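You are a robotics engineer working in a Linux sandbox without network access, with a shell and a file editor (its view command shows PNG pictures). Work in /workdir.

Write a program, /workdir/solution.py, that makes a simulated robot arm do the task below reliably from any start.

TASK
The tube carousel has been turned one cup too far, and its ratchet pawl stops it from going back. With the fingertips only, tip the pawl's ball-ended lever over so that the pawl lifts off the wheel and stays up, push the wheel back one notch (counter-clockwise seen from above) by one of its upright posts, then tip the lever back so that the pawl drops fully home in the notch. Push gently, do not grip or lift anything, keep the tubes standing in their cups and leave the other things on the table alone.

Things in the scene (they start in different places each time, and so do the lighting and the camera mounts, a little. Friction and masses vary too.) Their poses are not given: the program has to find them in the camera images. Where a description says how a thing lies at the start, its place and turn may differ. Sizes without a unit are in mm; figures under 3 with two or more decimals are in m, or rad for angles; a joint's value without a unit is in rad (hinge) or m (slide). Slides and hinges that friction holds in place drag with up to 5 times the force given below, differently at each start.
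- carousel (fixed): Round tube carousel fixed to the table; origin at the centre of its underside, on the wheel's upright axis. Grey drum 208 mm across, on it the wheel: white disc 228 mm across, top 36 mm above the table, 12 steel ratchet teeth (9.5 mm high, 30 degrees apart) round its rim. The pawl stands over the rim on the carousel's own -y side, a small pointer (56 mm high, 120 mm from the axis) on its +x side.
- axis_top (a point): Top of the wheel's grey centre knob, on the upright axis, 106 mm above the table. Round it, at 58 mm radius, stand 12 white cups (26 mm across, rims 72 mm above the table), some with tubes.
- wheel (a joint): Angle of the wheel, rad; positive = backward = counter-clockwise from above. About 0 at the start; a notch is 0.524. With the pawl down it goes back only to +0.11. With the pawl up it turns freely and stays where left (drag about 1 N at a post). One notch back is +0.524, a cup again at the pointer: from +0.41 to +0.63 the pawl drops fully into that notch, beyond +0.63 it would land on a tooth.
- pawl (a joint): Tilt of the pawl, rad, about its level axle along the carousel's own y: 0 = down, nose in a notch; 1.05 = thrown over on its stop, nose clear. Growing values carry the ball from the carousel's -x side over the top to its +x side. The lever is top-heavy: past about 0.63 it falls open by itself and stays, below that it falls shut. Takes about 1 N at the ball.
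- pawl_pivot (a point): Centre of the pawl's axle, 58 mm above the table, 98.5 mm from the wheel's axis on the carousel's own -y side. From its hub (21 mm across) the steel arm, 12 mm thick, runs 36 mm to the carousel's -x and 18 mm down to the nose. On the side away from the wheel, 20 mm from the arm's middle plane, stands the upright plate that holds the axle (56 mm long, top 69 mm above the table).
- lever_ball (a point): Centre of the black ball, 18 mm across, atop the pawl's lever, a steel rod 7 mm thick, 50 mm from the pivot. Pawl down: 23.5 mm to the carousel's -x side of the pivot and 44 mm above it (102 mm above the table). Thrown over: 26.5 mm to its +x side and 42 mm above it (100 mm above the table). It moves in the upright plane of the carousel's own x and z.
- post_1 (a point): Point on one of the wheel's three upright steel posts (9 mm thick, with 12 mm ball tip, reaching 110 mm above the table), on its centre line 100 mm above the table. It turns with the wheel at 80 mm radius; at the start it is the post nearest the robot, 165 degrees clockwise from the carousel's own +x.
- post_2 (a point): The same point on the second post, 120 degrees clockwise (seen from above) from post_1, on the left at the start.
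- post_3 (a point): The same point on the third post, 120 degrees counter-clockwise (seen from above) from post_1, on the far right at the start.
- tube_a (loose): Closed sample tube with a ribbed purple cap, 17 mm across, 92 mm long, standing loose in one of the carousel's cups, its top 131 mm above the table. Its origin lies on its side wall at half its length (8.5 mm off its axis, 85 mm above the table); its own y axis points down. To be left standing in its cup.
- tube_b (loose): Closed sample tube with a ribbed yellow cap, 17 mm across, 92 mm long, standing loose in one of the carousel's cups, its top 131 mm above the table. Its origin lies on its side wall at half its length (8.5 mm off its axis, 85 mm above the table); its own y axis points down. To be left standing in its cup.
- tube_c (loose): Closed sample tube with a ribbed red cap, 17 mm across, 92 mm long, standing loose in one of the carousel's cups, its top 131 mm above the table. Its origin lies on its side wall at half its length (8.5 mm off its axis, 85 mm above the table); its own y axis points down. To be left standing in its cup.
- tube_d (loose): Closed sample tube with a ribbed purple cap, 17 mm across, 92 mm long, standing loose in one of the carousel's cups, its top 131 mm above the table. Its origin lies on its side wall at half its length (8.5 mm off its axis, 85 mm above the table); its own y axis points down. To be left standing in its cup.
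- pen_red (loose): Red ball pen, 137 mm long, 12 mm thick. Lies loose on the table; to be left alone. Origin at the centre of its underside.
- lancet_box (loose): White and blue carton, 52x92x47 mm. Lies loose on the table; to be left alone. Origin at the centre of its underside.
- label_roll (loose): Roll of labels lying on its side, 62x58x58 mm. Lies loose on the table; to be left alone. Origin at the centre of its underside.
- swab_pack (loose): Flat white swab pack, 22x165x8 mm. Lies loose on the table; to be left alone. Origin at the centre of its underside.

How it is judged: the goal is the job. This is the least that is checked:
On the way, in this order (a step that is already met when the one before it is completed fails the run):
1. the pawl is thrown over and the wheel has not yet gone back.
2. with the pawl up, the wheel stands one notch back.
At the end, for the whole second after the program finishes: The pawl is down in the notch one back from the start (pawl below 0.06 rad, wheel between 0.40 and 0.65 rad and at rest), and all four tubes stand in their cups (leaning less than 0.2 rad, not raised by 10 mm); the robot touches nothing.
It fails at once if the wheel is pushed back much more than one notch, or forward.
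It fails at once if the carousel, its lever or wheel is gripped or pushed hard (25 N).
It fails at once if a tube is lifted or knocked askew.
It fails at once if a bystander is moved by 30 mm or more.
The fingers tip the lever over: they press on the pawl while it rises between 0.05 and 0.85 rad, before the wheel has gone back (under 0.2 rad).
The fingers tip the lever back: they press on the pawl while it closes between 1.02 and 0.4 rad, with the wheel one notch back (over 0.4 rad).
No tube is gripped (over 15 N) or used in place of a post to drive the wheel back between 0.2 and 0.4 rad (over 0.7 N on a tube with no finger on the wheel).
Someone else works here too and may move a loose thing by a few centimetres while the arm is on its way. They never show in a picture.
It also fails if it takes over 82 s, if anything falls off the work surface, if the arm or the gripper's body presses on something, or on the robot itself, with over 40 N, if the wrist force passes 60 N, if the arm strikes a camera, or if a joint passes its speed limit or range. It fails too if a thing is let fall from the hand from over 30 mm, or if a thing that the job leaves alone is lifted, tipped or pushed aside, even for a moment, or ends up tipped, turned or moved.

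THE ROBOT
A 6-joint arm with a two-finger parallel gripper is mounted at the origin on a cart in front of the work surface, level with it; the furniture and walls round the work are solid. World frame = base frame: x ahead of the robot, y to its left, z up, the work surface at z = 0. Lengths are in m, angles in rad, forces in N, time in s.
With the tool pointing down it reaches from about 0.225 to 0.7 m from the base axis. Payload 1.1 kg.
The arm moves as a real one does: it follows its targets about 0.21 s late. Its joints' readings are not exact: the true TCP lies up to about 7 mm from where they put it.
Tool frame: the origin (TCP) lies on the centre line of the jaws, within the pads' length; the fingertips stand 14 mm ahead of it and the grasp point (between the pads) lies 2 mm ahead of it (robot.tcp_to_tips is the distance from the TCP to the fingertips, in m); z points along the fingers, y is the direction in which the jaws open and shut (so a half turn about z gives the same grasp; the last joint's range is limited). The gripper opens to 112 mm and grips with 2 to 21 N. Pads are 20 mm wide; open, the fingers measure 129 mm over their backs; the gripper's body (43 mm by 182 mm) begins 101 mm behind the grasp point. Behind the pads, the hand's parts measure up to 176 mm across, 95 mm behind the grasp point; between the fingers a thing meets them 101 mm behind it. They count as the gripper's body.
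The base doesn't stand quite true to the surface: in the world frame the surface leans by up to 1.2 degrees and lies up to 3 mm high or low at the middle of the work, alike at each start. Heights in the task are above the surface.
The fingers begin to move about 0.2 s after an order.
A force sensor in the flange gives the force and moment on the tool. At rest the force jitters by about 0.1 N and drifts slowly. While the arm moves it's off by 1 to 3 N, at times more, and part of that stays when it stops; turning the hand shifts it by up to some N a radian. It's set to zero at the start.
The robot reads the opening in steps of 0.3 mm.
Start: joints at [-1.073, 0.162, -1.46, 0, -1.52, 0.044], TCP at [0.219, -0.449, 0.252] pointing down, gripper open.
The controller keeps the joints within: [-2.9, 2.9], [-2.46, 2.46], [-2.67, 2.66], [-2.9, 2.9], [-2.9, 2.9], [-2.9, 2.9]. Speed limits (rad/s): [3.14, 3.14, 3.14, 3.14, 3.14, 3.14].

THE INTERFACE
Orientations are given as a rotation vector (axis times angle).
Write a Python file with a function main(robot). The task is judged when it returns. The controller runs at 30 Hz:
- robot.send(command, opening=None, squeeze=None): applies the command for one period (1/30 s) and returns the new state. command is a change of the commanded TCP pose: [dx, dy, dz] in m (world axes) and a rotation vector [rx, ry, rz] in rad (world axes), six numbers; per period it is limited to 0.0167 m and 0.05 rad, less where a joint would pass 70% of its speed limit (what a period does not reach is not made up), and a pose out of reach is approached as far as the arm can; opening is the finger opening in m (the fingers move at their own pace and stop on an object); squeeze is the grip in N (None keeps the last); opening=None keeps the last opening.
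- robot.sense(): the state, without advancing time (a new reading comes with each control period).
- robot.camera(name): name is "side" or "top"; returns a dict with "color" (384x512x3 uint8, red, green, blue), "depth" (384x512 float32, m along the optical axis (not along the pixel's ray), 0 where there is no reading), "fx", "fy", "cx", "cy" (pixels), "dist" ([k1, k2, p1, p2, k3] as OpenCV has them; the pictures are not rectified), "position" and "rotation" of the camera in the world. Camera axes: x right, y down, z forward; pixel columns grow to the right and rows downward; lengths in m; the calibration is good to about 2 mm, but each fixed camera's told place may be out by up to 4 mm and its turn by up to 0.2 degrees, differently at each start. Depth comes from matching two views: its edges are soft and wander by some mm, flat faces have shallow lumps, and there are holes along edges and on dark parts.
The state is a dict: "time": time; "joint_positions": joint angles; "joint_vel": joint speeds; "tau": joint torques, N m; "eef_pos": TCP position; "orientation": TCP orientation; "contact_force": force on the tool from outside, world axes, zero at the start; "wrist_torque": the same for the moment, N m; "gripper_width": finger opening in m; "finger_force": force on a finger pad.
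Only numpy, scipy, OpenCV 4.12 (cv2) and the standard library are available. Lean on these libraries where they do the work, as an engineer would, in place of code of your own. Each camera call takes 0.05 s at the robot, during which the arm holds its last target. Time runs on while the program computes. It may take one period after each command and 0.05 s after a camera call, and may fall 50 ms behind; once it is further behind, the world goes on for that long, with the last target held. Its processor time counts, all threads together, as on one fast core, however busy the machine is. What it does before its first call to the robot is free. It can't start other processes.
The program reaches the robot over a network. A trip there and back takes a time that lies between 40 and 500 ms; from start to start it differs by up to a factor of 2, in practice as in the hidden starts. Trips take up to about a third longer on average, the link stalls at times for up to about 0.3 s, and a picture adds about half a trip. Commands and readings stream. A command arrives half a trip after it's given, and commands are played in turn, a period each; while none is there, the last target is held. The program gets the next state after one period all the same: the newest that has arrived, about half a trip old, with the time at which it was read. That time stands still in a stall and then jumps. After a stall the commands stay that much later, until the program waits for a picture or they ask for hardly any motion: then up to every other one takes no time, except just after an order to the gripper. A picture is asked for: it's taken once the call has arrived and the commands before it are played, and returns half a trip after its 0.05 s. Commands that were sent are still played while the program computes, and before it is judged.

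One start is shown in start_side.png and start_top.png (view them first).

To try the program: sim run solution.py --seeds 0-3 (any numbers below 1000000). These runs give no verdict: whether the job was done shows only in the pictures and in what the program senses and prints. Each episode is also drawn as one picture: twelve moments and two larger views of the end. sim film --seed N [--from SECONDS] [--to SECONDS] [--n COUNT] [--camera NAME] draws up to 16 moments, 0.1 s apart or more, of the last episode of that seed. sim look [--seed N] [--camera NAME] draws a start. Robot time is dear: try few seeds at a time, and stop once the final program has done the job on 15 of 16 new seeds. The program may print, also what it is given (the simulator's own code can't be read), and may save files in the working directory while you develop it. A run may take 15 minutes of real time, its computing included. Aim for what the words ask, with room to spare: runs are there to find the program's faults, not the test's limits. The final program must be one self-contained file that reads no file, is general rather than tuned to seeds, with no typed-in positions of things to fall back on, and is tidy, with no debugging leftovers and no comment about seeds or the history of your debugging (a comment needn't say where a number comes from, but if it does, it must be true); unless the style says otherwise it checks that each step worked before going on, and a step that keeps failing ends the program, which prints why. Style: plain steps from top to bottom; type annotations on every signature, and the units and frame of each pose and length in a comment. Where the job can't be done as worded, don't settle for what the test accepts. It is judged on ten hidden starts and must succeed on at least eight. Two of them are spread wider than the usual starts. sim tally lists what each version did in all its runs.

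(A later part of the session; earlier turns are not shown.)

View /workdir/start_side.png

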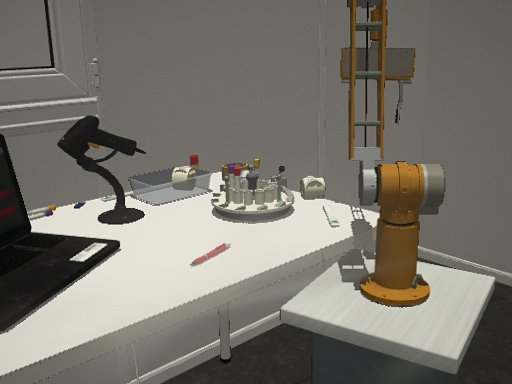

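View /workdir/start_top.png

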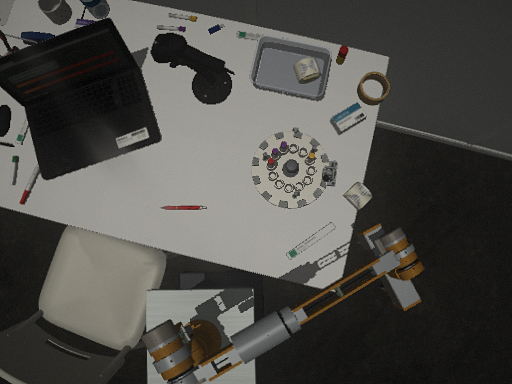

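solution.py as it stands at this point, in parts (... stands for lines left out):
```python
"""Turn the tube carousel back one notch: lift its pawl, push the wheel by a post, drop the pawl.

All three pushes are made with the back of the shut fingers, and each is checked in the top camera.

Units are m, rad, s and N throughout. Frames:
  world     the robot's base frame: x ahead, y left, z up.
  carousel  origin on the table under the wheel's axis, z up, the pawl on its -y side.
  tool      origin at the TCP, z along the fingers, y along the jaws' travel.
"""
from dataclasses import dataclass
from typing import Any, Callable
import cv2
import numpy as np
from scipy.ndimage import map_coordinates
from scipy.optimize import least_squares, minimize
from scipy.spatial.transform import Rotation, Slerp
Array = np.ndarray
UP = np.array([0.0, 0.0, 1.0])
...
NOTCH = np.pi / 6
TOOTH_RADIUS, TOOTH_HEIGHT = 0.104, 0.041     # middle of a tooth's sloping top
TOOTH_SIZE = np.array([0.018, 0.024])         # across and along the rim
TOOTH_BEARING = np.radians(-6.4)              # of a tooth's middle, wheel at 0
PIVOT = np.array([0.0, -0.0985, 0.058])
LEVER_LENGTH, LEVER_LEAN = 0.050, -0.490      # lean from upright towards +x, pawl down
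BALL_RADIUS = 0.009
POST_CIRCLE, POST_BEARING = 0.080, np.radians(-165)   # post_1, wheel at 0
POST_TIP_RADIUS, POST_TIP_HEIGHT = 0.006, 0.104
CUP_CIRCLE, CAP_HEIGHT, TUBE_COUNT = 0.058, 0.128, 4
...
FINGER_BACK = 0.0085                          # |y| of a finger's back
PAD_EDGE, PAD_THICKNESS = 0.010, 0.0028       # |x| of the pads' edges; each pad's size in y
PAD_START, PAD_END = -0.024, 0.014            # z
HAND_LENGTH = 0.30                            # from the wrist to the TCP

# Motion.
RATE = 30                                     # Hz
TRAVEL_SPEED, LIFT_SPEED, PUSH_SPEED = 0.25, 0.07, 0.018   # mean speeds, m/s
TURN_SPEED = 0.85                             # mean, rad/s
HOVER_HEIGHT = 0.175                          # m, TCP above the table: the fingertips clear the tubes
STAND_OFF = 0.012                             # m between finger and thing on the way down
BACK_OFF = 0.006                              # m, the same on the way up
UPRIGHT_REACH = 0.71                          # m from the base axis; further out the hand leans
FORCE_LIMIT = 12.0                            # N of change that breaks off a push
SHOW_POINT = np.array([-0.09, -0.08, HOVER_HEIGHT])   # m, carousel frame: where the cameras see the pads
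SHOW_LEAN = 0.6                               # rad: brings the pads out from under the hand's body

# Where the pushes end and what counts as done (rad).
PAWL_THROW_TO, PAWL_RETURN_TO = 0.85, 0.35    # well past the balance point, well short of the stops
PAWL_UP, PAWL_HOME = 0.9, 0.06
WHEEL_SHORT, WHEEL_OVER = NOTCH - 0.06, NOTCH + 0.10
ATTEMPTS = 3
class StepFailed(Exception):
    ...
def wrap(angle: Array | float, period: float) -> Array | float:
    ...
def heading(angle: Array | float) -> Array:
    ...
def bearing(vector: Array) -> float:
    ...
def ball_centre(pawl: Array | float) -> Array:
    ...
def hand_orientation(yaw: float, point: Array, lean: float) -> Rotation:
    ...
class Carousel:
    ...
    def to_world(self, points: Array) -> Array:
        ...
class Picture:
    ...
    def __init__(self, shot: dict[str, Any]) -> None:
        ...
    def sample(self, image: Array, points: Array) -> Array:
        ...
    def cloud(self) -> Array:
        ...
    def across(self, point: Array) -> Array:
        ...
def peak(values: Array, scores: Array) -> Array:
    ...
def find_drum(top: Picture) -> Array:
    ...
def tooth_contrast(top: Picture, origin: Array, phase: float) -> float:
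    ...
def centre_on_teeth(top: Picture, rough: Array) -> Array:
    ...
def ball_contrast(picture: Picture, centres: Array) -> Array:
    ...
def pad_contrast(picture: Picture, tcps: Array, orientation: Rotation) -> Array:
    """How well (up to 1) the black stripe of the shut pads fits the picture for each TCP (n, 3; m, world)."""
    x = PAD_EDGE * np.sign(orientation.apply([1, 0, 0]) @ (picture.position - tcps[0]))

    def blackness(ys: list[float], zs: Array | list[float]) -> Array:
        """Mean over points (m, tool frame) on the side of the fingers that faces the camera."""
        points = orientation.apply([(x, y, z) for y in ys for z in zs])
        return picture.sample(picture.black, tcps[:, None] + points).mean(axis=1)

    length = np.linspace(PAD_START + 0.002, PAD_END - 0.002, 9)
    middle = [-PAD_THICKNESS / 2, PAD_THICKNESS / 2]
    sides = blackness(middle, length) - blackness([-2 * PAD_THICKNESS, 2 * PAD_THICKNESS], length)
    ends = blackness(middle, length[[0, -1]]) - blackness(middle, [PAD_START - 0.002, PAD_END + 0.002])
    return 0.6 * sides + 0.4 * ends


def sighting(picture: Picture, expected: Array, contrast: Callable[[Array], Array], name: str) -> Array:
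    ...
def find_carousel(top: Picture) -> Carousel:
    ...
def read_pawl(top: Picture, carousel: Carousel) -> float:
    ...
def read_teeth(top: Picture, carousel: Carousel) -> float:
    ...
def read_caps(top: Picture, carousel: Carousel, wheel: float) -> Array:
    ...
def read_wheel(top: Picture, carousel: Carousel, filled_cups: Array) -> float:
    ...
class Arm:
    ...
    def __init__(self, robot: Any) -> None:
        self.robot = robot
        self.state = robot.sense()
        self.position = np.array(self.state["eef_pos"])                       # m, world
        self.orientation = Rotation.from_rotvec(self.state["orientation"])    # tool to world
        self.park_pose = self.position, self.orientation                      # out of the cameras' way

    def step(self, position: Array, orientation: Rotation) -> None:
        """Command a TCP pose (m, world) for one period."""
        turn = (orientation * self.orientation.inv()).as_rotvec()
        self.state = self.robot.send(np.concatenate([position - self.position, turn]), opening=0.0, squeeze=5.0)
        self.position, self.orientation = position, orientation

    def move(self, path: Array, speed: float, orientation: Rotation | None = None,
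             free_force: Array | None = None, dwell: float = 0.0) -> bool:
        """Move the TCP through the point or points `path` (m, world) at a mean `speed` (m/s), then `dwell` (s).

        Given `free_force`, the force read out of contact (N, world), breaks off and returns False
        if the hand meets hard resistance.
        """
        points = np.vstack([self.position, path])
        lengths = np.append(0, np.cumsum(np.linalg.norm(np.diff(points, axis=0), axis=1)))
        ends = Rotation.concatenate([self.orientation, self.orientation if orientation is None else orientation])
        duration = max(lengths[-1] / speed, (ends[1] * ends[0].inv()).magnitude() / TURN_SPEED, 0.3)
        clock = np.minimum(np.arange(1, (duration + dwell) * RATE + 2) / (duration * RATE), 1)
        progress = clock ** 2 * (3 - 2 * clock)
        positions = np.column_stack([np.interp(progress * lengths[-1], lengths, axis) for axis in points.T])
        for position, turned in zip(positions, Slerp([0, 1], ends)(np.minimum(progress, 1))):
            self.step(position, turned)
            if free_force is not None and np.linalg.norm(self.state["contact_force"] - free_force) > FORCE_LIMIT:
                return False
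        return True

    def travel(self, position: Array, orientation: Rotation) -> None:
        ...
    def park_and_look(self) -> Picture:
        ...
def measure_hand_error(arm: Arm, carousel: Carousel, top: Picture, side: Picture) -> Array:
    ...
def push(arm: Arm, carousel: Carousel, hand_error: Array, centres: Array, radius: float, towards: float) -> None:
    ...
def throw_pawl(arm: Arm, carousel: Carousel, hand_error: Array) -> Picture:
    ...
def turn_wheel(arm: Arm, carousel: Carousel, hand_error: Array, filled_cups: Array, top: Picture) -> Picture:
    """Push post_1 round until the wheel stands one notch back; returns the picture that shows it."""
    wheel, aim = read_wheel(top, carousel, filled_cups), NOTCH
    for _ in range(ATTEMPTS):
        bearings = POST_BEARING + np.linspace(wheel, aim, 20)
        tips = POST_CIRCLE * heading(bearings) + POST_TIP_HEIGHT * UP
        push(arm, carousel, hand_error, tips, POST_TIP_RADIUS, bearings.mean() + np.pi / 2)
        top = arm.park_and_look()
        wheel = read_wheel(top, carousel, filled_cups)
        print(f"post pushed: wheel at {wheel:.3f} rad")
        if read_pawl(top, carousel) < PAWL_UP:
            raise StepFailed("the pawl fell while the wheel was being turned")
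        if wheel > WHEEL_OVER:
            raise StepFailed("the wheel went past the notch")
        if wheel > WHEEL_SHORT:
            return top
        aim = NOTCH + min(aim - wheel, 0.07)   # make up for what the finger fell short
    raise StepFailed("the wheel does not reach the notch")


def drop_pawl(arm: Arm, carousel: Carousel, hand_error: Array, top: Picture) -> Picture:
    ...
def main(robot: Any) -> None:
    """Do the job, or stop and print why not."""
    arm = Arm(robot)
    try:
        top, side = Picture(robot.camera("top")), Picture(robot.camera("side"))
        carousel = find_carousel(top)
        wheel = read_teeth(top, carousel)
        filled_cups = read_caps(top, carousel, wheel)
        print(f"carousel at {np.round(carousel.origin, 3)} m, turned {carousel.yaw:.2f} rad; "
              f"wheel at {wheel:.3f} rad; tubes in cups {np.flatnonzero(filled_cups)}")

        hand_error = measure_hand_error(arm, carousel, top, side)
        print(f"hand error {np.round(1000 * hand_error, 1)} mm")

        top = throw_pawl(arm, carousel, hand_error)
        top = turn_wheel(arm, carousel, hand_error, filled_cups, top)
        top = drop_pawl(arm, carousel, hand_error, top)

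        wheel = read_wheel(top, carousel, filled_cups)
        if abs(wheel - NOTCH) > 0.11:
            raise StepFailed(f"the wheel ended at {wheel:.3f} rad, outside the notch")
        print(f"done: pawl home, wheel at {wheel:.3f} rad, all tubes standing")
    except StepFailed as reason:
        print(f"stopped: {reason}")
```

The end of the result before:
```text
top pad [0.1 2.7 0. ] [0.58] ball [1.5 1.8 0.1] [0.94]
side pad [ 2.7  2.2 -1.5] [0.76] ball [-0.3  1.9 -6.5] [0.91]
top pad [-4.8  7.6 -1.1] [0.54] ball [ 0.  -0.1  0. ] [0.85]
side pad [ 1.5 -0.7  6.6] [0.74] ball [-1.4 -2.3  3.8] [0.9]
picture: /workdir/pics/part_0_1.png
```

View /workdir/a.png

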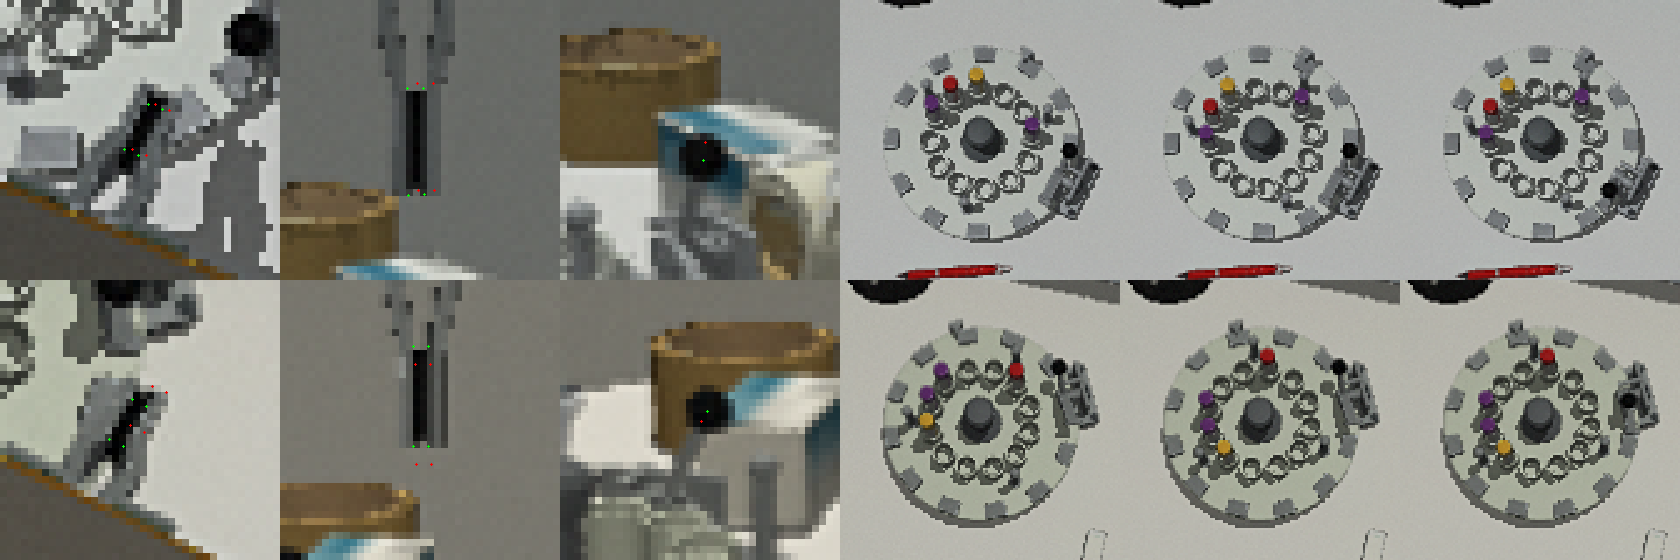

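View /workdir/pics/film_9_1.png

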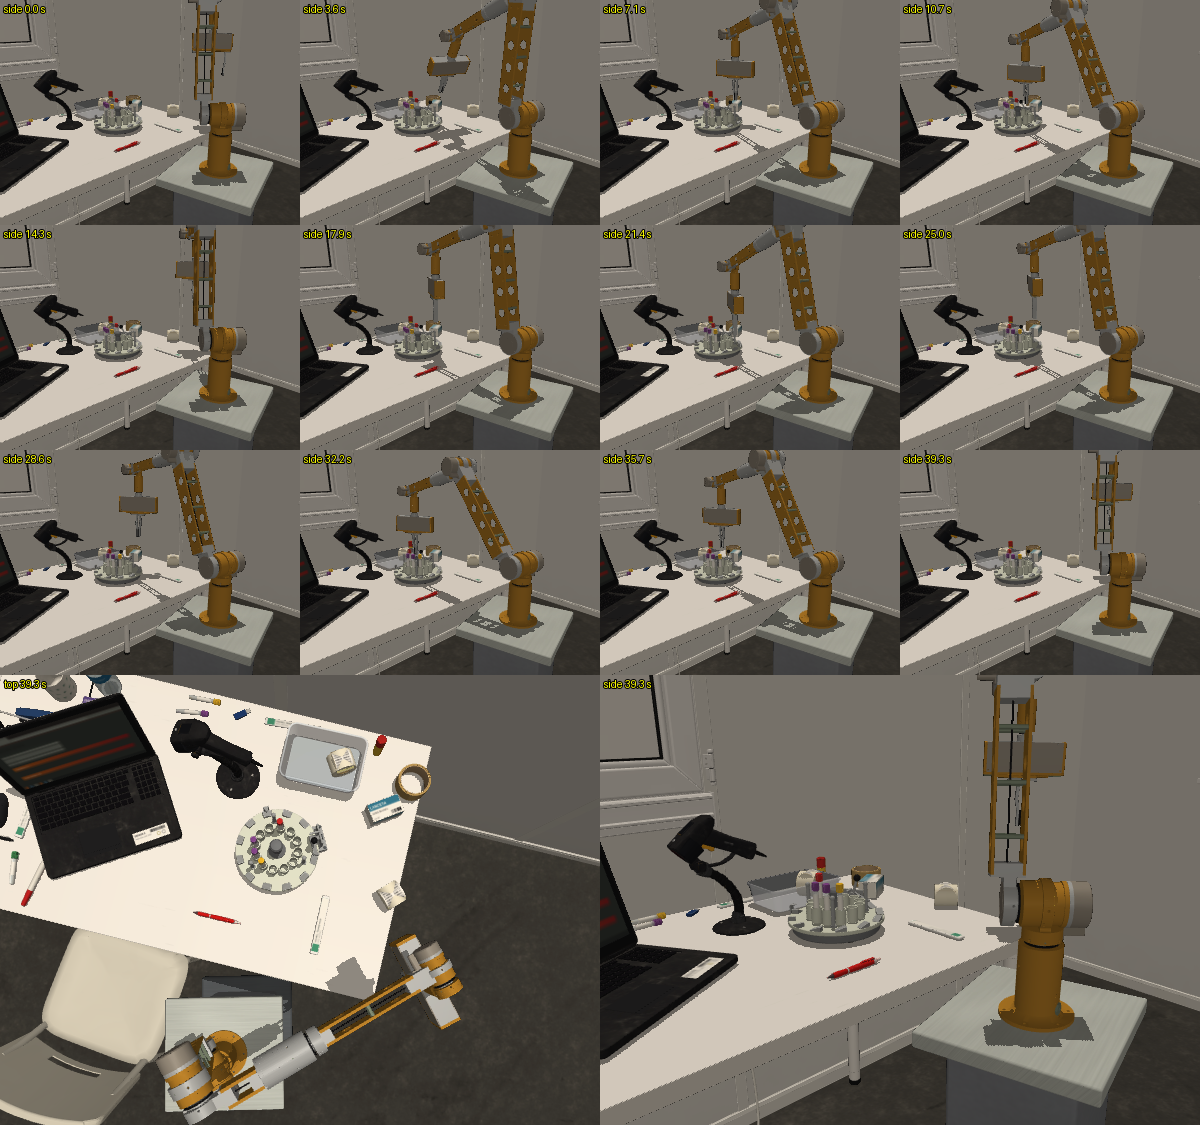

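```bash
cd /workdir; cat > f.py <<'E'
import sys,pickle
from solution import *
for f in sys.argv[1:]:
    shots,log=pickle.load(open(f,'rb')); top=Picture(shots[0][1]); c=find_carousel(top)
    Rc=Rotation.from_euler('z',c.yaw).inv()
    print(f)
    for i,(cmd,s) in enumerate(log):
        p=Rc.apply(s['eef_pos']-c.origin)
        if p[2]<.125 and i%5==0: print(round(s['time'],2),np.round(p*1e3,1),'r,a',round(np.hypot(*p[:2])*1e3,1),round(np.degrees(bearing(p)),1),np.round(Rc.apply(s['contact_force']),1),s['finger_force'],round(s['gripper_width'],4))
E
python3 f.py data/run_300043_7.pkl
```

View /workdir/pics/part_0_1.png

```text
data/run_300043_7.pkl
7.33 [ -50.8 -108.6  121.9] r,a 119.9 -115.1 [-1.7 -0.2  0.8] 0.0 0.0005
7.5 [ -50.8 -108.6  115.3] r,a 119.9 -115.1 [-1.4 -0.3  1.3] 0.0 0.0005
7.67 [ -51.  -108.4  107. ] r,a 119.8 -115.2 [-1.5 -1.4  0.3] 0.0 0.0005
7.83 [ -51.1 -108.4  101.2] r,a 119.8 -115.2 [-1.5  0.2  0.8] 0.0 0.0005
8.0 [ -51.  -108.5   99.6] r,a 119.8 -115.2 [-1.  -0.3  0.8] 0.0 0.0005
8.17 [ -50.9 -108.5   99.3] r,a 119.9 -115.1 [-1.  -0.4  0.6] 0.0 0.0005
8.33 [ -50.7 -108.2   98.8] r,a 119.5 -115.1 [-1.2 -0.5  0.7] 0.0 0.0005
8.5 [ -50.4 -107.4   97.5] r,a 118.6 -115.1 [-1.  -0.3  0.4] 0.0 0.0005
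8.67 [ -47.9 -107.8   98.1] r,a 118.0 -113.9 [-1.8  0.2  0. ] 0.0 0.0005
8.83 [ -44.7 -108.2   98.8] r,a 117.1 -112.4 [-1.6 -0.3  0.3] 0.0 0.0005
9.0 [ -42.3 -108.6   99.3] r,a 116.5 -111.3 [-3.3  0.1  1. ] 0.7866503298282623 0.0005
9.17 [ -38.1 -109.   100.3] r,a 115.5 -109.3 [-2.9 -0.5  1.1] 0.5847052484750748 0.0005
9.33 [ -33.9 -109.   101.6] r,a 114.1 -107.3 [-2.4 -0.4  0.8] 0.40549708530306816 0.0005
9.5 [ -29.7 -108.6  102.7] r,a 112.6 -105.3 [-2.  -0.6 -0.1] 0.2834841515868902 0.0005
9.67 [ -25.3 -108.3  103.7] r,a 111.3 -103.1 [-1.6 -0.7  0.3] 0.21056782454252243 0.0005
9.83 [ -20.9 -108.2  104.5] r,a 110.2 -100.9 [-1.8 -0.6  0.5] 0.15360217541456223 0.0005
10.0 [ -16.5 -108.2  104.8] r,a 109.5 -98.7 [-1.5 -0.2 -0.2] 0.10165201965719461 0.0005
10.17 [ -12.3 -108.2  104.8] r,a 108.9 -96.5 [-1.5 -0.1  1. ] 0.05550525267608464 0.0005
10.33 [  -8.5 -108.2  104.4] r,a 108.6 -94.5 [-1.2 -0.7 -0.1] 0.01634569256566465 0.0005
10.5 [  -5.2 -108.3  103.8] r,a 108.4 -92.7 [-1.  -0.2  0.2] 0.0 0.0005
10.67 [  -2.3 -108.3  103.2] r,a 108.4 -91.2 [-1.6 -0.1  0.2] 0.0 0.0005
10.83 [  -0.2 -108.4  102.6] r,a 108.4 -90.1 [-1.5  0.1  0.1] 0.0 0.0005
11.0 [   1.3 -108.4  102.1] r,a 108.4 -89.3 [-1.4 -0.6  0.1] 0.0 0.0005
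11.17 [   2.  -108.4  101.9] r,a 108.4 -88.9 [-1.  -0.5 -0. ] 0.0 0.0005
11.33 [   2.2 -108.4  101.8] r,a 108.4 -88.8 [-1.3 -0.1 -0. ] 0.0 0.0005
11.5 [   2.2 -108.4  101.8] r,a 108.5 -88.8 [-1.2 -0.3 -0.1] 0.0 0.0005
11.67 [   2.2 -108.4  101.8] r,a 108.5 -88.8 [-1.3 -0.5 -0.3] 0.0 0.0005
11.83 [   2.2 -108.6  101.5] r,a 108.6 -88.9 [-1.2 -0.5  0.6] 0.0 0.0005
12.0 [  -1.5 -108.2  101. ] r,a 108.2 -90.8 [-0.6 -1.1 -0.4] 0.0 0.0005
12.17 [  -3.3 -108.1  103.7] r,a 108.1 -91.8 [-0.8 -0.  -0.6] 0.0 0.0005
12.33 [  -5.1 -107.3  111.9] r,a 107.4 -92.7 [-0.6 -1.3 -0.7] 0.0 0.0005
19.07 [-88.   -6.2 122.7] r,a 88.2 -176.0 [ 2.2 10.5  0.2] 0.0 0.0005
19.23 [-88.1  -6.2 115.6] r,a 88.3 -176.0 [ 3.3 10.1  0.4] 0.0 0.0005
19.4 [-88.3  -6.1 107.5] r,a 88.5 -176.1 [ 3.1 10.  -0. ] 0.0 0.0005
19.57 [-88.3  -6.  102.6] r,a 88.6 -176.1 [ 2.6 10.7  0.1] 0.0 0.0005
19.73 [-88.2  -6.2 101.5] r,a 88.4 -176.0 [ 2.3 10.9  0.4] 0.0 0.0005
19.9 [-88.2  -6.2 101.2] r,a 88.4 -176.0 [ 2.3 11.   0.1] 0.0 0.0005
20.07 [-88.3  -6.1 100.5] r,a 88.5 -176.0 [ 1.7 10.8  0.6] 0.0 0.0005
20.23 [-88.2  -6.5  99.5] r,a 88.4 -175.8 [ 2.7 11.6  0.1] 0.0 0.0005
20.4 [-86.5  -9.  100.3] r,a 86.9 -174.1 [ 2.2 11.1 -0.4] 0.0 0.0005
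20.57 [-85.5 -10.4 100.5] r,a 86.1 -173.0 [ 0.2 12.4  1.7] 1.323927640914917 0.0005
20.73 [-84.6 -15.  100.5] r,a 85.9 -170.0 [-0.2 12.3  1.6] 1.2425679713487625 0.0005
20.9 [-83.2 -19.  100.4] r,a 85.4 -167.1 [-1.4 11.3  0.2] 1.3034088537096977 0.0005
21.07 [-81.5 -22.9 100.3] r,a 84.7 -164.3 [-0.9 12.   0.3] 1.2235485389828682 0.0005
21.23 [-79.4 -26.8 100.4] r,a 83.8 -161.4 [-0.8 12.2 -1.1] 1.1446508020162582 0.0005
21.4 [-77.1 -30.7 100.6] r,a 83.0 -158.3 [-0.6 12.1 -0.8] 1.0720326751470566 0.0005
21.57 [-74.8 -34.6 100.8] r,a 82.4 -155.2 [-0.1 11.9 -1. ] 1.0182111337780952 0.0005
21.73 [-72.5 -38.3 100.9] r,a 82.0 -152.1 [ 0.4 11.8 -0.5] 0.9828322380781174 0.0005
21.9 [-70.2 -41.8 101. ] r,a 81.7 -149.2 [ 0.1 12.4 -1.2] 0.9638067707419395 0.0005
22.07 [-68.  -44.8 101. ] r,a 81.4 -146.6 [ 1.7 12.3 -1.7] 0.9570131823420525 0.0005
22.23 [-65.9 -47.4 101. ] r,a 81.2 -144.3 [ 1.5 12.5 -1.7] 0.9579786658287048 0.0005
22.4 [-64.1 -49.5 101. ] r,a 81.0 -142.3 [ 1.  13.  -1.6] 0.948028676211834 0.0005
22.57 [-62.7 -51.1 101. ] r,a 80.9 -140.8 [ 1.2 12.8 -1.7] 0.9392880275845528 0.0005
22.73 [-61.6 -52.1 101.2] r,a 80.7 -139.8 [ 1.  12.4 -1.6] 0.920033510774374 0.0005
22.9 [-61.2 -52.5 101.2] r,a 80.7 -139.4 [ 1.4 12.7 -1.3] 0.9155075624585152 0.0005
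23.07 [-61.2 -52.6 101.2] r,a 80.6 -139.3 [ 1.4 13.1 -1.3] 0.920542236417532 0.0005
23.23 [-61.2 -52.6 101.2] r,a 80.7 -139.3 [ 1.3 12.8 -1. ] 0.9194839373230934 0.0005
23.4 [-61.2 -52.6 101.2] r,a 80.6 -139.3 [ 1.3 12.7 -1.2] 0.9184285439550877 0.0005
23.57 [-61.2 -52.5 101.4] r,a 80.6 -139.4 [ 1.8 12.2 -0.8] 0.35592653788626194 0.0005
23.73 [-62.9 -51.6 102.7] r,a 81.3 -140.7 [ 2.4 11.1 -0.5] 0.0 0.0005
23.9 [-64.8 -49.5 105.4] r,a 81.6 -142.7 [ 2.7 10.6  0.2] 0.0 0.0005
24.07 [-66.1 -47.4 114.3] r,a 81.3 -144.4 [ 2.3 11.4 -1. ] 0.0 0.0005
30.97 [  57.6 -107.2  121.9] r,a 121.7 -61.8 [-0.7 -0.6  0. ] 0.0 0.0005
31.13 [  57.6 -107.2  116. ] r,a 121.7 -61.8 [-1.  -0.3 -0. ] 0.0 0.0005
31.3 [  57.4 -107.1  107.7] r,a 121.6 -61.8 [-0.9 -0.2  0.6] 0.0 0.0005
31.47 [  57.3 -107.   101. ] r,a 121.4 -61.8 [-1.3 -0.   0.5] 0.0 0.0005
31.63 [  57.4 -107.1   98.8] r,a 121.5 -61.8 [-1.2 -0.1  0.5] 0.0 0.0005
31.8 [  57.5 -107.1   98.4] r,a 121.6 -61.8 [-1.5 -0.   0.4] 0.0 0.0005
31.97 [  57.1 -106.9   97.7] r,a 121.2 -61.9 [-1.3  0.3  0.3] 0.0 0.0005
32.13 [  55.9 -106.1   95.7] r,a 119.9 -62.2 [-1.1 -0.5 -0.1] 0.0 0.0005
32.3 [  53.7 -106.2   96.2] r,a 119.0 -63.2 [-1.  -0.3  0.2] 0.0 0.0005
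32.47 [  50.7 -106.7   97.5] r,a 118.2 -64.6 [-1.  -0.   0.3] 0.0 0.0005
32.63 [  47.  -107.    98.1] r,a 116.9 -66.3 [-1.  -0.2 -0.2] 0.0 0.0005
32.8 [  43.3 -107.1   99.5] r,a 115.5 -68.0 [-0.8  0.4  0.2] 0.0 0.0005
32.97 [  40.2 -107.3  101.2] r,a 114.6 -69.4 [-0.9  0.   0.4] 0.1542322151362896 0.0005
33.13 [  37.7 -107.   103.4] r,a 113.4 -70.6 [-0.2 -0.9  0.3] 0.4930555075407028 0.0005
33.3 [  33.1 -106.   104.8] r,a 111.1 -72.6 [ 0.5 -0.8  1.3] 0.37912800908088684 0.0005
33.47 [  27.4 -106.1  104.4] r,a 109.5 -75.5 [-0.   0.2  0.3] 0.22486222442239523 0.0005
33.63 [  22.6 -106.8  104.4] r,a 109.1 -78.0 [-0.6 -0.5  0.8] 0.09781226981431246 0.0005
33.8 [  18.1 -107.2  104.6] r,a 108.7 -80.4 [-0.4 -0.2 -0.1] 0.051037747180089355 0.0005
33.97 [  13.6 -109.   104.6] r,a 109.8 -82.9 [-1.2 -1.4 -0.2] 0.0 0.0005
34.13 [  13.1 -108.2  104.6] r,a 109.0 -83.1 [-0.8 -0.5 -0. ] 0.0 0.0005
34.3 [  12.6 -107.9  104.6] r,a 108.7 -83.3 [-1.2 -0.4  0.2] 0.0 0.0005
34.47 [  12.7 -107.7  104.5] r,a 108.4 -83.3 [-1.2 -0.7  0.2] 0.0 0.0005
34.63 [  13.  -107.3  104.5] r,a 108.1 -83.1 [-1.3 -0.3  0.9] 0.0 0.0005
34.8 [  13.2 -107.1  104.5] r,a 107.9 -83.0 [-1.  -0.8  0.2] 0.0 0.0005
34.97 [  13.6 -106.4  104.6] r,a 107.3 -82.7 [-1.4 -0.8  0.4] 0.0 0.0005
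35.13 [  17.  -106.5  105.5] r,a 107.9 -80.9 [-1.3 -0.3  0.3] 0.0 0.0005
35.3 [  18.5 -106.7  106.7] r,a 108.3 -80.2 [-1.2 -0.1 -0.3] 0.0 0.0005
35.47 [  18.7 -106.8  112.5] r,a 108.4 -80.1 [-1.1 -0.   0.2] 0.0 0.0005
```

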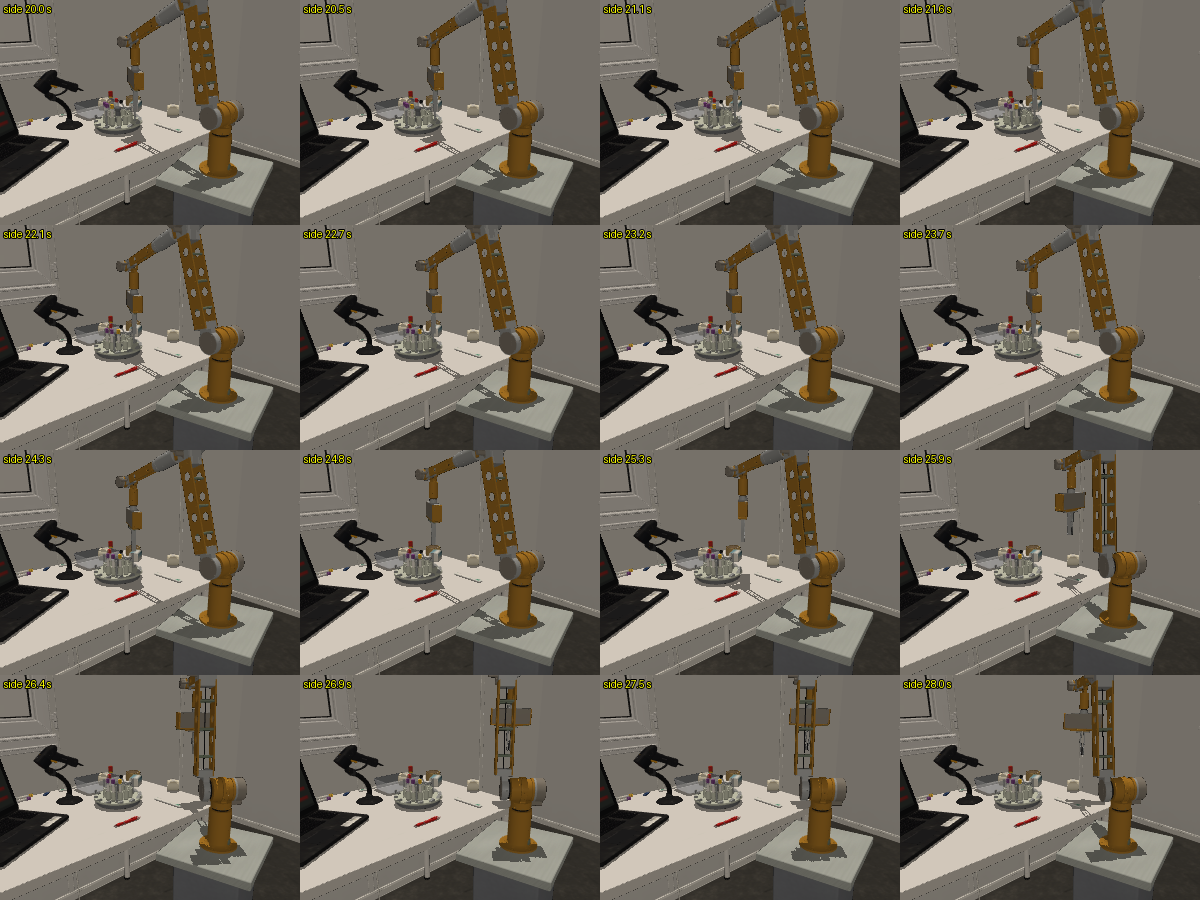

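```bash
cd /workdir; cat > ed.py <<'E'
s=open('solution.py').read()
def rep(a,b):
    global s
    assert s.count(a)==1,a
    s=s.replace(a,b)
def between(a,b,new):
    global s
    i=s.index(a); j=s.index(b,i); s=s[:i]+new+s[j:]
rep('''    ends = blackness(middle, length[[0, -1]]) - blackness(middle, [PAD_START - 0.002, PAD_END + 0.002])
    return 0.6 * sides + 0.4 * ends
''','''    tip = blackness(middle, [PAD_END - 0.003]) - blackness(middle, [PAD_END + 0.003])
    return 0.6 * sides + 0.4 * tip
''')
rep('''All three pushes are made with the back of the shut fingers, and each is checked in the top camera.
''','''All three pushes are made with the back of the shut fingers. The cameras aim each push, the first
touch fixes where it ends, and a picture from above checks what it did.
''')
rep("STAND_OFF = 0.012 ","STAND_OFF = 0.018 ")
rep("FORCE_LIMIT = 12.0 ","TOUCH_FORCE = 0.05                            # N on a finger\nFORCE_LIMIT = 12.0 ")
rep("# N of change that breaks off a push","# N of change at the wrist that breaks off a push")
rep('''        self.park_pose = self.position, self.orientation                      # out of the cameras' way
''','''        self.park_pose = self.position, self.orientation                      # out of the cameras' way
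        self.error = np.zeros(3)   # m, world: the TCP's place relative to the carousel as found, less its reading
''')
between("    def move(self","        points = np.vstack",'''    def move(self, path: Array, speed: float, orientation: Rotation | None = None,
             dwell: float = 0.0, until: Callable[[], bool] | None = None) -> None:
        """Move the TCP through the point or points `path` (m, world) at a mean `speed` (m/s), then `dwell` (s).

        Ends early as soon as `until` holds.
        """
''')
rep('''            self.step(position, turned)
            if free_force is not None and np.linalg.norm(self.state["contact_force"] - free_force) > FORCE_LIMIT:
                return False
        return True
''','''            if until is not None and until():
                return
            self.step(position, turned)
''')
between("def push(","def main(",'''def push(arm: Arm, carousel: Carousel, centres: Array, radius: float, towards: float) -> None:
    """Push a ball of `radius` (m) through `centres` (n, 3; m, carousel frame) with a finger's back.

    The finger faces the bearing `towards` (rad, carousel frame), and comes and goes from above.
    Where it first touches corrects the rest of the push, and `arm.error` for later ones.
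    """
    forward = heading(carousel.yaw + towards)
    path = carousel.to_world(centres) - (radius + FINGER_BACK) * forward + 0.002 * UP - arm.error   # TCP: m, world
    start = path[0] - STAND_OFF * forward
    hover_z = carousel.origin[2] + HOVER_HEIGHT - arm.error[2]
    reach = np.linalg.norm(np.vstack([start, path])[:, :2], axis=1).max()
    lean = max(reach - UPRIGHT_REACH, 0) / HAND_LENGTH
    orientation = hand_orientation(bearing(forward) + np.pi / 2, start, lean)

    arm.travel(np.append(start[:2], hover_z), orientation)
    free_force = np.array(arm.state["contact_force"])

    def jammed() -> bool:
        return np.linalg.norm(arm.state["contact_force"] - free_force) > FORCE_LIMIT

    def touching() -> bool:
        return arm.state["finger_force"] > TOUCH_FORCE or jammed()

    arm.move(start + 0.025 * UP, LIFT_SPEED, orientation, until=touching)
    arm.move(start, 1.5 * PUSH_SPEED, dwell=0.6, until=touching)
    if touching():
        print("push broken off: the finger met something on its way down")
        arm.move(arm.state["eef_pos"], TRAVEL_SPEED)
    else:
        arm.move(path[:len(path) // 3], FEEL_SPEED, dwell=1.2, until=touching)
        if touching():
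            late = (arm.state["eef_pos"] - path[0]) @ forward   # m past the expected touch
            print(f"touched {1000 * late:+.1f} mm from where expected")
            arm.error -= late * forward
            path += late * forward
            arm.move(path[(path - arm.position) @ forward > 0], PUSH_SPEED, dwell=0.5, until=jammed)
        else:
            print("push broken off: the finger felt nothing")
        if jammed():
            print("push broken off: too much resistance")
            arm.move(arm.state["eef_pos"], TRAVEL_SPEED)
    arm.move(arm.position - BACK_OFF * forward, PUSH_SPEED)
    arm.move(np.append(arm.position[:2], hover_z), LIFT_SPEED)


# ---------------------------------------------------------------- the job

def throw_pawl(arm: Arm, carousel: Carousel) -> Picture:
    """Tip the lever over until the pawl stays up; returns the picture that shows it."""
    pawl = 0.0
    for _ in range(ATTEMPTS):
        push(arm, carousel, ball_centre(np.linspace(pawl, PAWL_THROW_TO, 24)), BALL_RADIUS, 0.0)
        top = arm.park_and_look()
        pawl = read_pawl(top, carousel)
        print(f"pawl at {pawl:.3f} rad")
        if pawl > PAWL_UP:
            return top
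    raise StepFailed("the pawl does not stay up")


def turn_wheel(arm: Arm, carousel: Carousel, filled_cups: Array, top: Picture) -> Picture:
    """Push post_1 round until the wheel stands one notch back; returns the picture that shows it."""
    wheel = read_wheel(top, carousel, filled_cups)
    for _ in range(ATTEMPTS):
        bearings = POST_BEARING + np.linspace(wheel, NOTCH, 24)
        tips = POST_CIRCLE * heading(bearings) + POST_TIP_HEIGHT * UP
        push(arm, carousel, tips, POST_TIP_RADIUS, bearings.mean() + np.pi / 2)
        top = arm.park_and_look()
        wheel = read_wheel(top, carousel, filled_cups)
        print(f"wheel at {wheel:.3f} rad")
        if read_pawl(top, carousel) < PAWL_UP:
            raise StepFailed("the pawl fell while the wheel was being turned")
        if wheel > WHEEL_OVER:
            raise StepFailed("the wheel went past the notch")
        if wheel > WHEEL_SHORT:
            return top
    raise StepFailed("the wheel does not reach the notch")


def drop_pawl(arm: Arm, carousel: Carousel, top: Picture) -> Picture:
    """Tip the lever back until the pawl lies home in its notch; returns the picture that shows it."""
    pawl = read_pawl(top, carousel)
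    for _ in range(ATTEMPTS):
        push(arm, carousel, ball_centre(np.linspace(pawl, PAWL_RETURN_TO, 24)), BALL_RADIUS, np.pi)
        top = arm.park_and_look()
        pawl = read_pawl(top, carousel)
        print(f"pawl at {pawl:.3f} rad")
        if pawl < PAWL_HOME:
            return top
        if pawl < PAWL_RETURN_TO:
            raise StepFailed("the pawl fell but is not fully home")
    raise StepFailed("the lever does not tip back")


''')
rep("TRAVEL_SPEED, LIFT_SPEED, PUSH_SPEED = 0.25, 0.07, 0.018   # mean speeds, m/s","TRAVEL_SPEED, LIFT_SPEED = 0.25, 0.07         # mean, m/s\nFEEL_SPEED, PUSH_SPEED = 0.013, 0.018         # mean, m/s")
between("        hand_error = measure","        wheel = read_wheel(top, carousel, filled_cups)\n        if abs",'''        arm.error = measure_hand_error(arm, carousel, top, side)
        print(f"hand error {np.round(1000 * arm.error, 1)} mm")

        top = throw_pawl(arm, carousel)
        top = turn_wheel(arm, carousel, filled_cups, top)
        top = drop_pawl(arm, carousel, top)

''')
open('solution.py','w').write(s)
E
python3 ed.py; python3 v4.py data/run_297823_8.pkl data/run_300043_7.pkl; cat solution.py hook.py > dev.py; sim run dev.py --seeds 1-4
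```

```text
top pad [3.6 1.3 0.4] [0.88] ball [1.5 1.8 0.1] [0.94]
side pad [ 3.   2.1 -0.4] [0.84] ball [-0.3  1.9 -6.5] [0.91]
top pad [-1.8  6.3 -0.6] [0.74] ball [ 0.  -0.1  0. ] [0.85]
side pad [ 1.9 -1.   8.5] [0.86] ball [-1.4 -2.3  3.8] [0.9]
seed 1: ran (42.83 s, 0.11 s of it while the program computed)
  peaks (forces smoothed over 0.04 s; joint_speed as a share of its limit): {'wrist_N': 3.78, 'joint_speed': 0.37}
  printed:
    carousel at [ 0.545 -0.147 -0.004] m, turned 0.27 rad; wheel at -0.005 rad; tubes in cups [ 1  2  3 10]
    hand error [-2.   7.2  6.3] mm
    touched -2.7 mm from where expected
    pawl at 1.018 rad
    touched -3.4 mm from where expected
    wheel at 0.520 rad
    touched -2.5 mm from where expected
    pawl at -0.000 rad
    done: pawl home, wheel at 0.519 rad, all tubes standing
    data/run_300043_9.pkl
seed 2: ran (42.13 s, 0.09 s of it while the program computed)
  peaks (forces smoothed over 0.04 s; joint_speed as a share of its limit): {'wrist_N': 3.78, 'joint_speed': 0.44}
  printed:
    carousel at [ 0.593 -0.192  0.   ] m, turned -0.30 rad; wheel at 0.023 rad; tubes in cups [ 1  2  3 10]
    hand error [2.9 0.1 9.4] mm
    touched -3.7 mm from where expected
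    pawl at 1.051 rad
    touched -2.8 mm from where expected
    wheel at 0.521 rad
    touched -1.1 mm from where expected
    pawl at 0.012 rad
    done: pawl home, wheel at 0.517 rad, all tubes standing
    data/run_284834_12.pkl
seed 3: ran (43.88 s, 0.09 s of it while the program computed)
  peaks (forces smoothed over 0.04 s; joint_speed as a share of its limit): {'wrist_N': 3.3, 'joint_speed': 0.36}
  printed:
    carousel at [ 0.514 -0.104 -0.005] m, turned 0.49 rad; wheel at -0.014 rad; tubes in cups [ 1  2  3 10]
    hand error [ 3.3 -4.7  4. ] mm
    touched -1.9 mm from where expected
    pawl at 1.028 rad
    touched +0.2 mm from where expected
    wheel at 0.522 rad
    touched -0.1 mm from where expected
    pawl at 0.015 rad
    done: pawl home, wheel at 0.523 rad, all tubes standing
    data/run_300269_10.pkl
seed 4: ran (42.73 s, 0.08 s of it while the program computed)
  peaks (forces smoothed over 0.04 s; joint_speed as a share of its limit): {'wrist_N': 3.84, 'joint_speed': 0.44}
  printed:
    carousel at [ 0.576 -0.118 -0.005] m, turned -0.28 rad; wheel at -0.001 rad; tubes in cups [ 1  2  3 10]
    hand error [-4.2 -0.6  4.3] mm
    touched -3.2 mm from where expected
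    pawl at 1.039 rad
    touched +0.4 mm from where expected
    wheel at 0.528 rad
    touched +0.1 mm from where expected
    pawl at 0.008 rad
    done: pawl home, wheel at 0.528 rad, all tubes standing
    data/run_301797_11.pkl
seed 1 drawn, picture: /workdir/pics/film_13_1.png
seed 2 drawn, picture: /workdir/pics/film_13_2.png
seed 3 drawn, picture: /workdir/pics/film_13_3.png
seed 4 drawn, picture: /workdir/pics/film_13_4.png
4 run
```

```bash
cd /workdir; cat > m.py <<'E'
import sys,pickle
from solution import *
for f in sys.argv[1:]:
    shots,log=pickle.load(open(f,'rb'))
    F=np.array([s['finger_force'] for _,s in log]);T=np.array([s['time'] for _,s in log]);Q=np.array([s['joint_positions'] for _,s in log]);P=np.array([s['eef_pos'] for _,s in log])
    on=np.flatnonzero(F>0); segs=np.split(on,np.flatnonzero(np.diff(on)>3)+1)
    top=Picture(shots[0][1]); c=find_carousel(top); w=read_teeth(top,c)
    cups = CUP_CIRCLE * heading(w + NOTCH * np.arange(12)) + CAP_HEIGHT * UP
    patch = 0.003 * np.mgrid[-2:3, -2:3, 0:1].reshape(3, -1).T
    v=np.sort([np.sort(p.sample(p.vivid, c.to_world(cups[:, None] + patch)).mean(axis=1))[7:9] for p in [Picture(s[1]) for s in [shots[0]]+shots[4:]]],0)
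    print(f[5:],[(round(T[g[0]],1),round(T[g[-1]]-T[g[0]],1),round(float(F[g].max()),1)) for g in segs if len(g)].__repr__().replace('np.float64',''),'|q|',np.abs(Q).max(0).round(1),'r',np.hypot(*P.T[:2]).max().round(3),'teeth',round(tooth_contrast(top,c.origin,c.yaw+TOOTH_BEARING+w),2),'caps',v[-1,0].round(2),v[0,1].round(2),'white',np.percentile(top.grey[100:200,200:300],70).round())
E
python3 m.py data/run_*_{9,10,11,12}.pkl; python3 v4.py data/run_*_{9,10,11,12}.pkl
```

View /workdir/a.png

View /workdir/pics/film_13_2.png

```text
run_300043_9.pkl [((10.0), (1.9), 1.0), ((22.8), (3.0), 1.4), ((36.0), (1.3), 0.5)] |q| [1.1 0.7 2.  0.1 1.5 1.2] r 0.67 teeth 0.74 caps 0.0 0.52 white 179.0
run_300269_10.pkl [((9.9), (1.9), 1.0), ((23.1), (3.1), 1.2), ((36.9), (1.3), 0.8)] |q| [1.1 0.6 2.1 0.1 1.5 1.3] r 0.632 teeth 0.89 caps 0.0 0.53 white 186.0
run_301797_11.pkl [((10.7), (1.9), 1.5), ((23.1), (3.0), 0.8), ((35.8), (1.4), 0.9)] |q| [1.1 0.6 2.1 0.1 1.5 1.5] r 0.654 teeth 0.6 caps 0.0 0.66 white 185.0
run_284834_12.pkl [((11.0), (1.9), 1.5), ((22.9), (2.9), 1.1), ((35.4), (1.5), 0.8)] |q| [1.1 0.7 2.  0.1 1.5 1.4] r 0.688 teeth 0.64 caps 0.0 0.44 white 185.0
top pad [-1.8  6.3 -0.6] [0.74] ball [ 0.  -0.1  0. ] [0.85]
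side pad [ 1.9 -1.   8.5] [0.86] ball [-1.4 -2.3  3.8] [0.9]
top pad [ 1.3 -4.3  0.3] [0.82] ball [-0.8  1.6 -0.1] [0.72]
side pad [ 3.1 -0.8 11.1] [0.82] ball [ 1.  -1.2  5.8] [0.78]
top pad [-3.8  0.5 -0.5] [0.75] ball [0.8 1.8 0.1] [0.92]
side pad [2.9 1.3 2.8] [0.75] ball [ 4.4  3.6 -1. ] [0.71]
top pad [5.5 1.7 0.8] [0.83] ball [1.2 1.9 0.1] [0.93]
side pad [7.3 4.2 2.9] [0.9] ball [ 4.   4.8 -6.3] [0.79]
```

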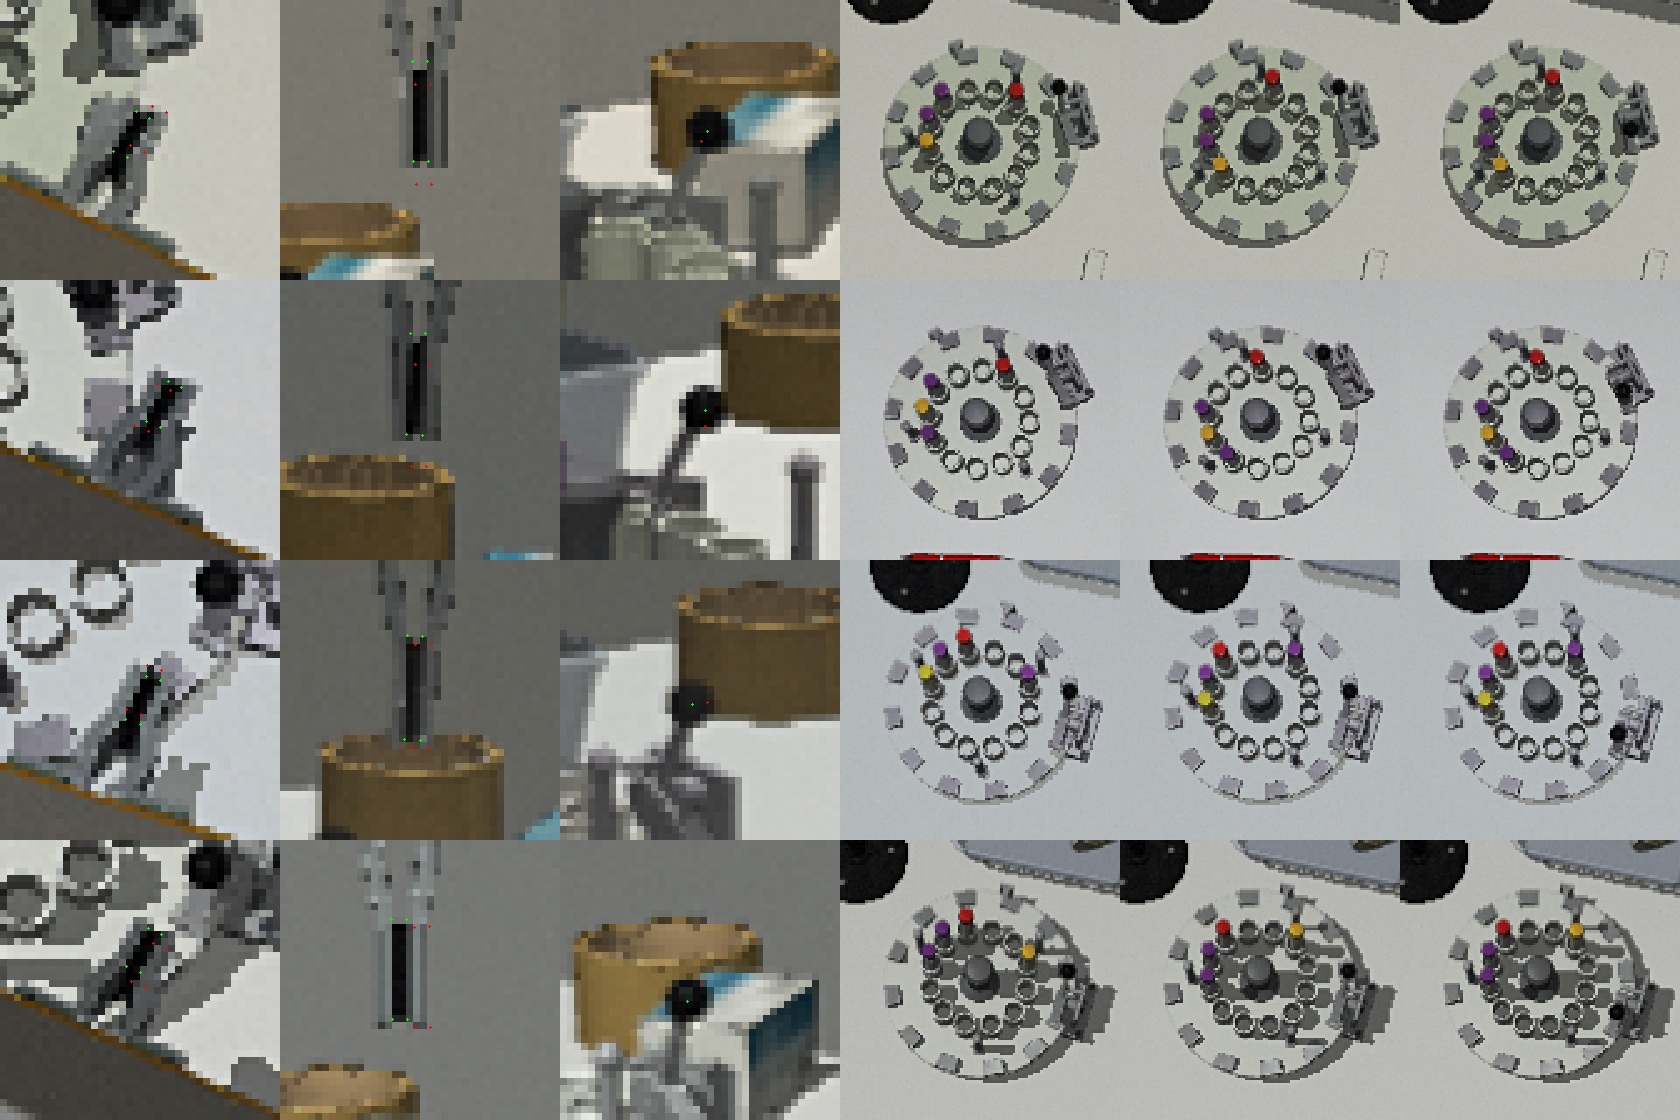

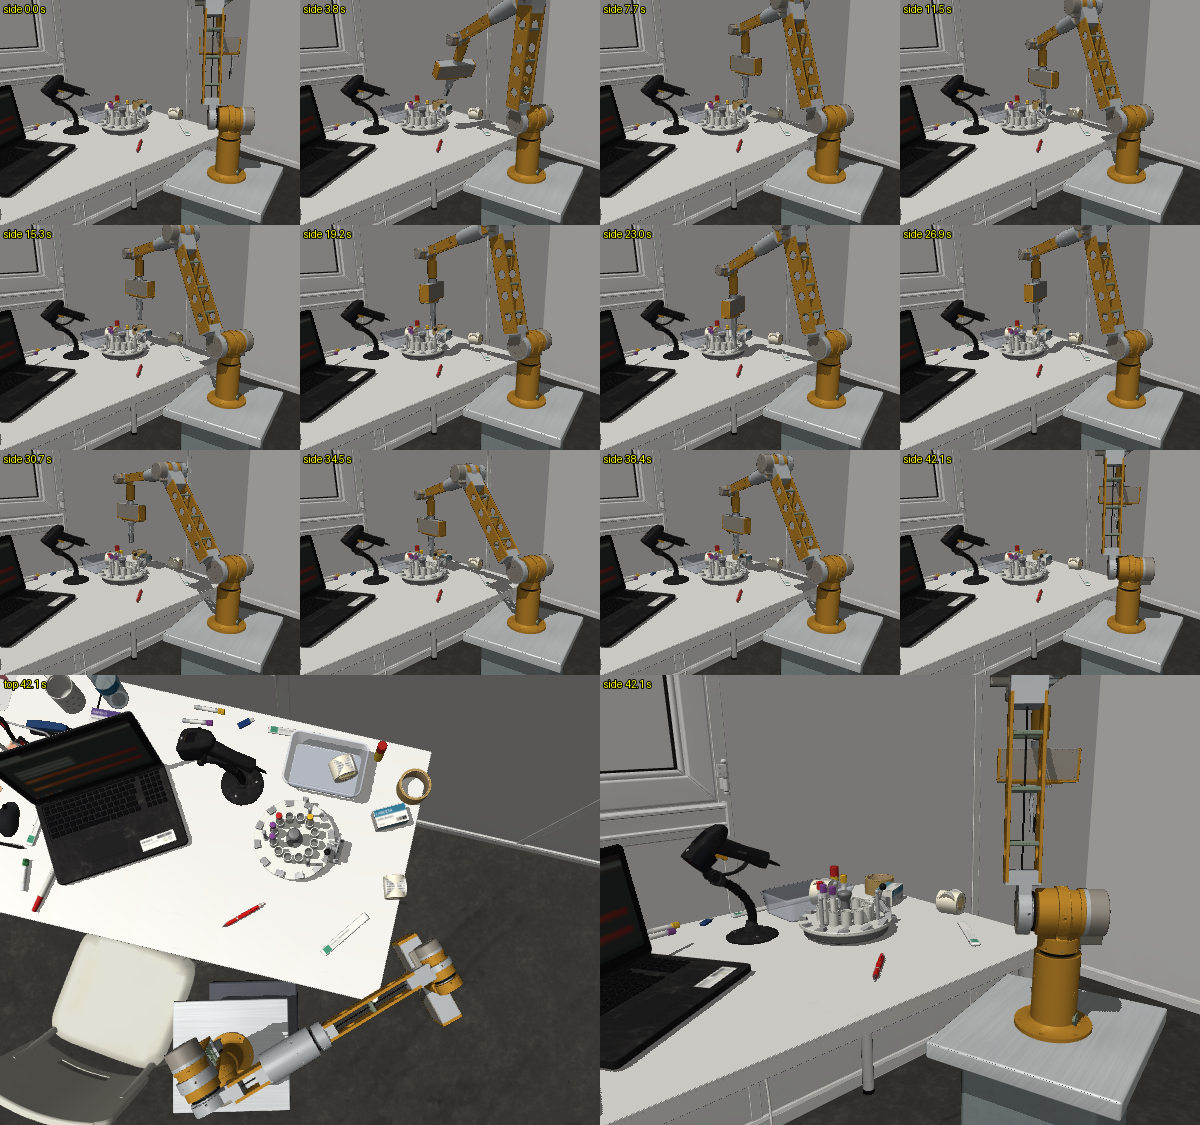

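```bash
cd /workdir; time sim look --seed 100 --camera side; sim look --seed 100 --camera top; ls pics; python3 -c "
import cv2,glob
for f in glob.glob('pics/*100*'): print(f,cv2.imread(f).shape)"
```

```text
picture: /workdir/pics/look_1.png
picture: /workdir/pics/look_2.png
film_13_1.png
film_13_2.png
film_13_3.png
film_13_4.png
film_7_0.png
film_9_0.png
film_9_1.png
look_1.png
look_2.png
part_0_1.png

real	0m2.099s
user	0m0.034s
sys	0m0.000s
```

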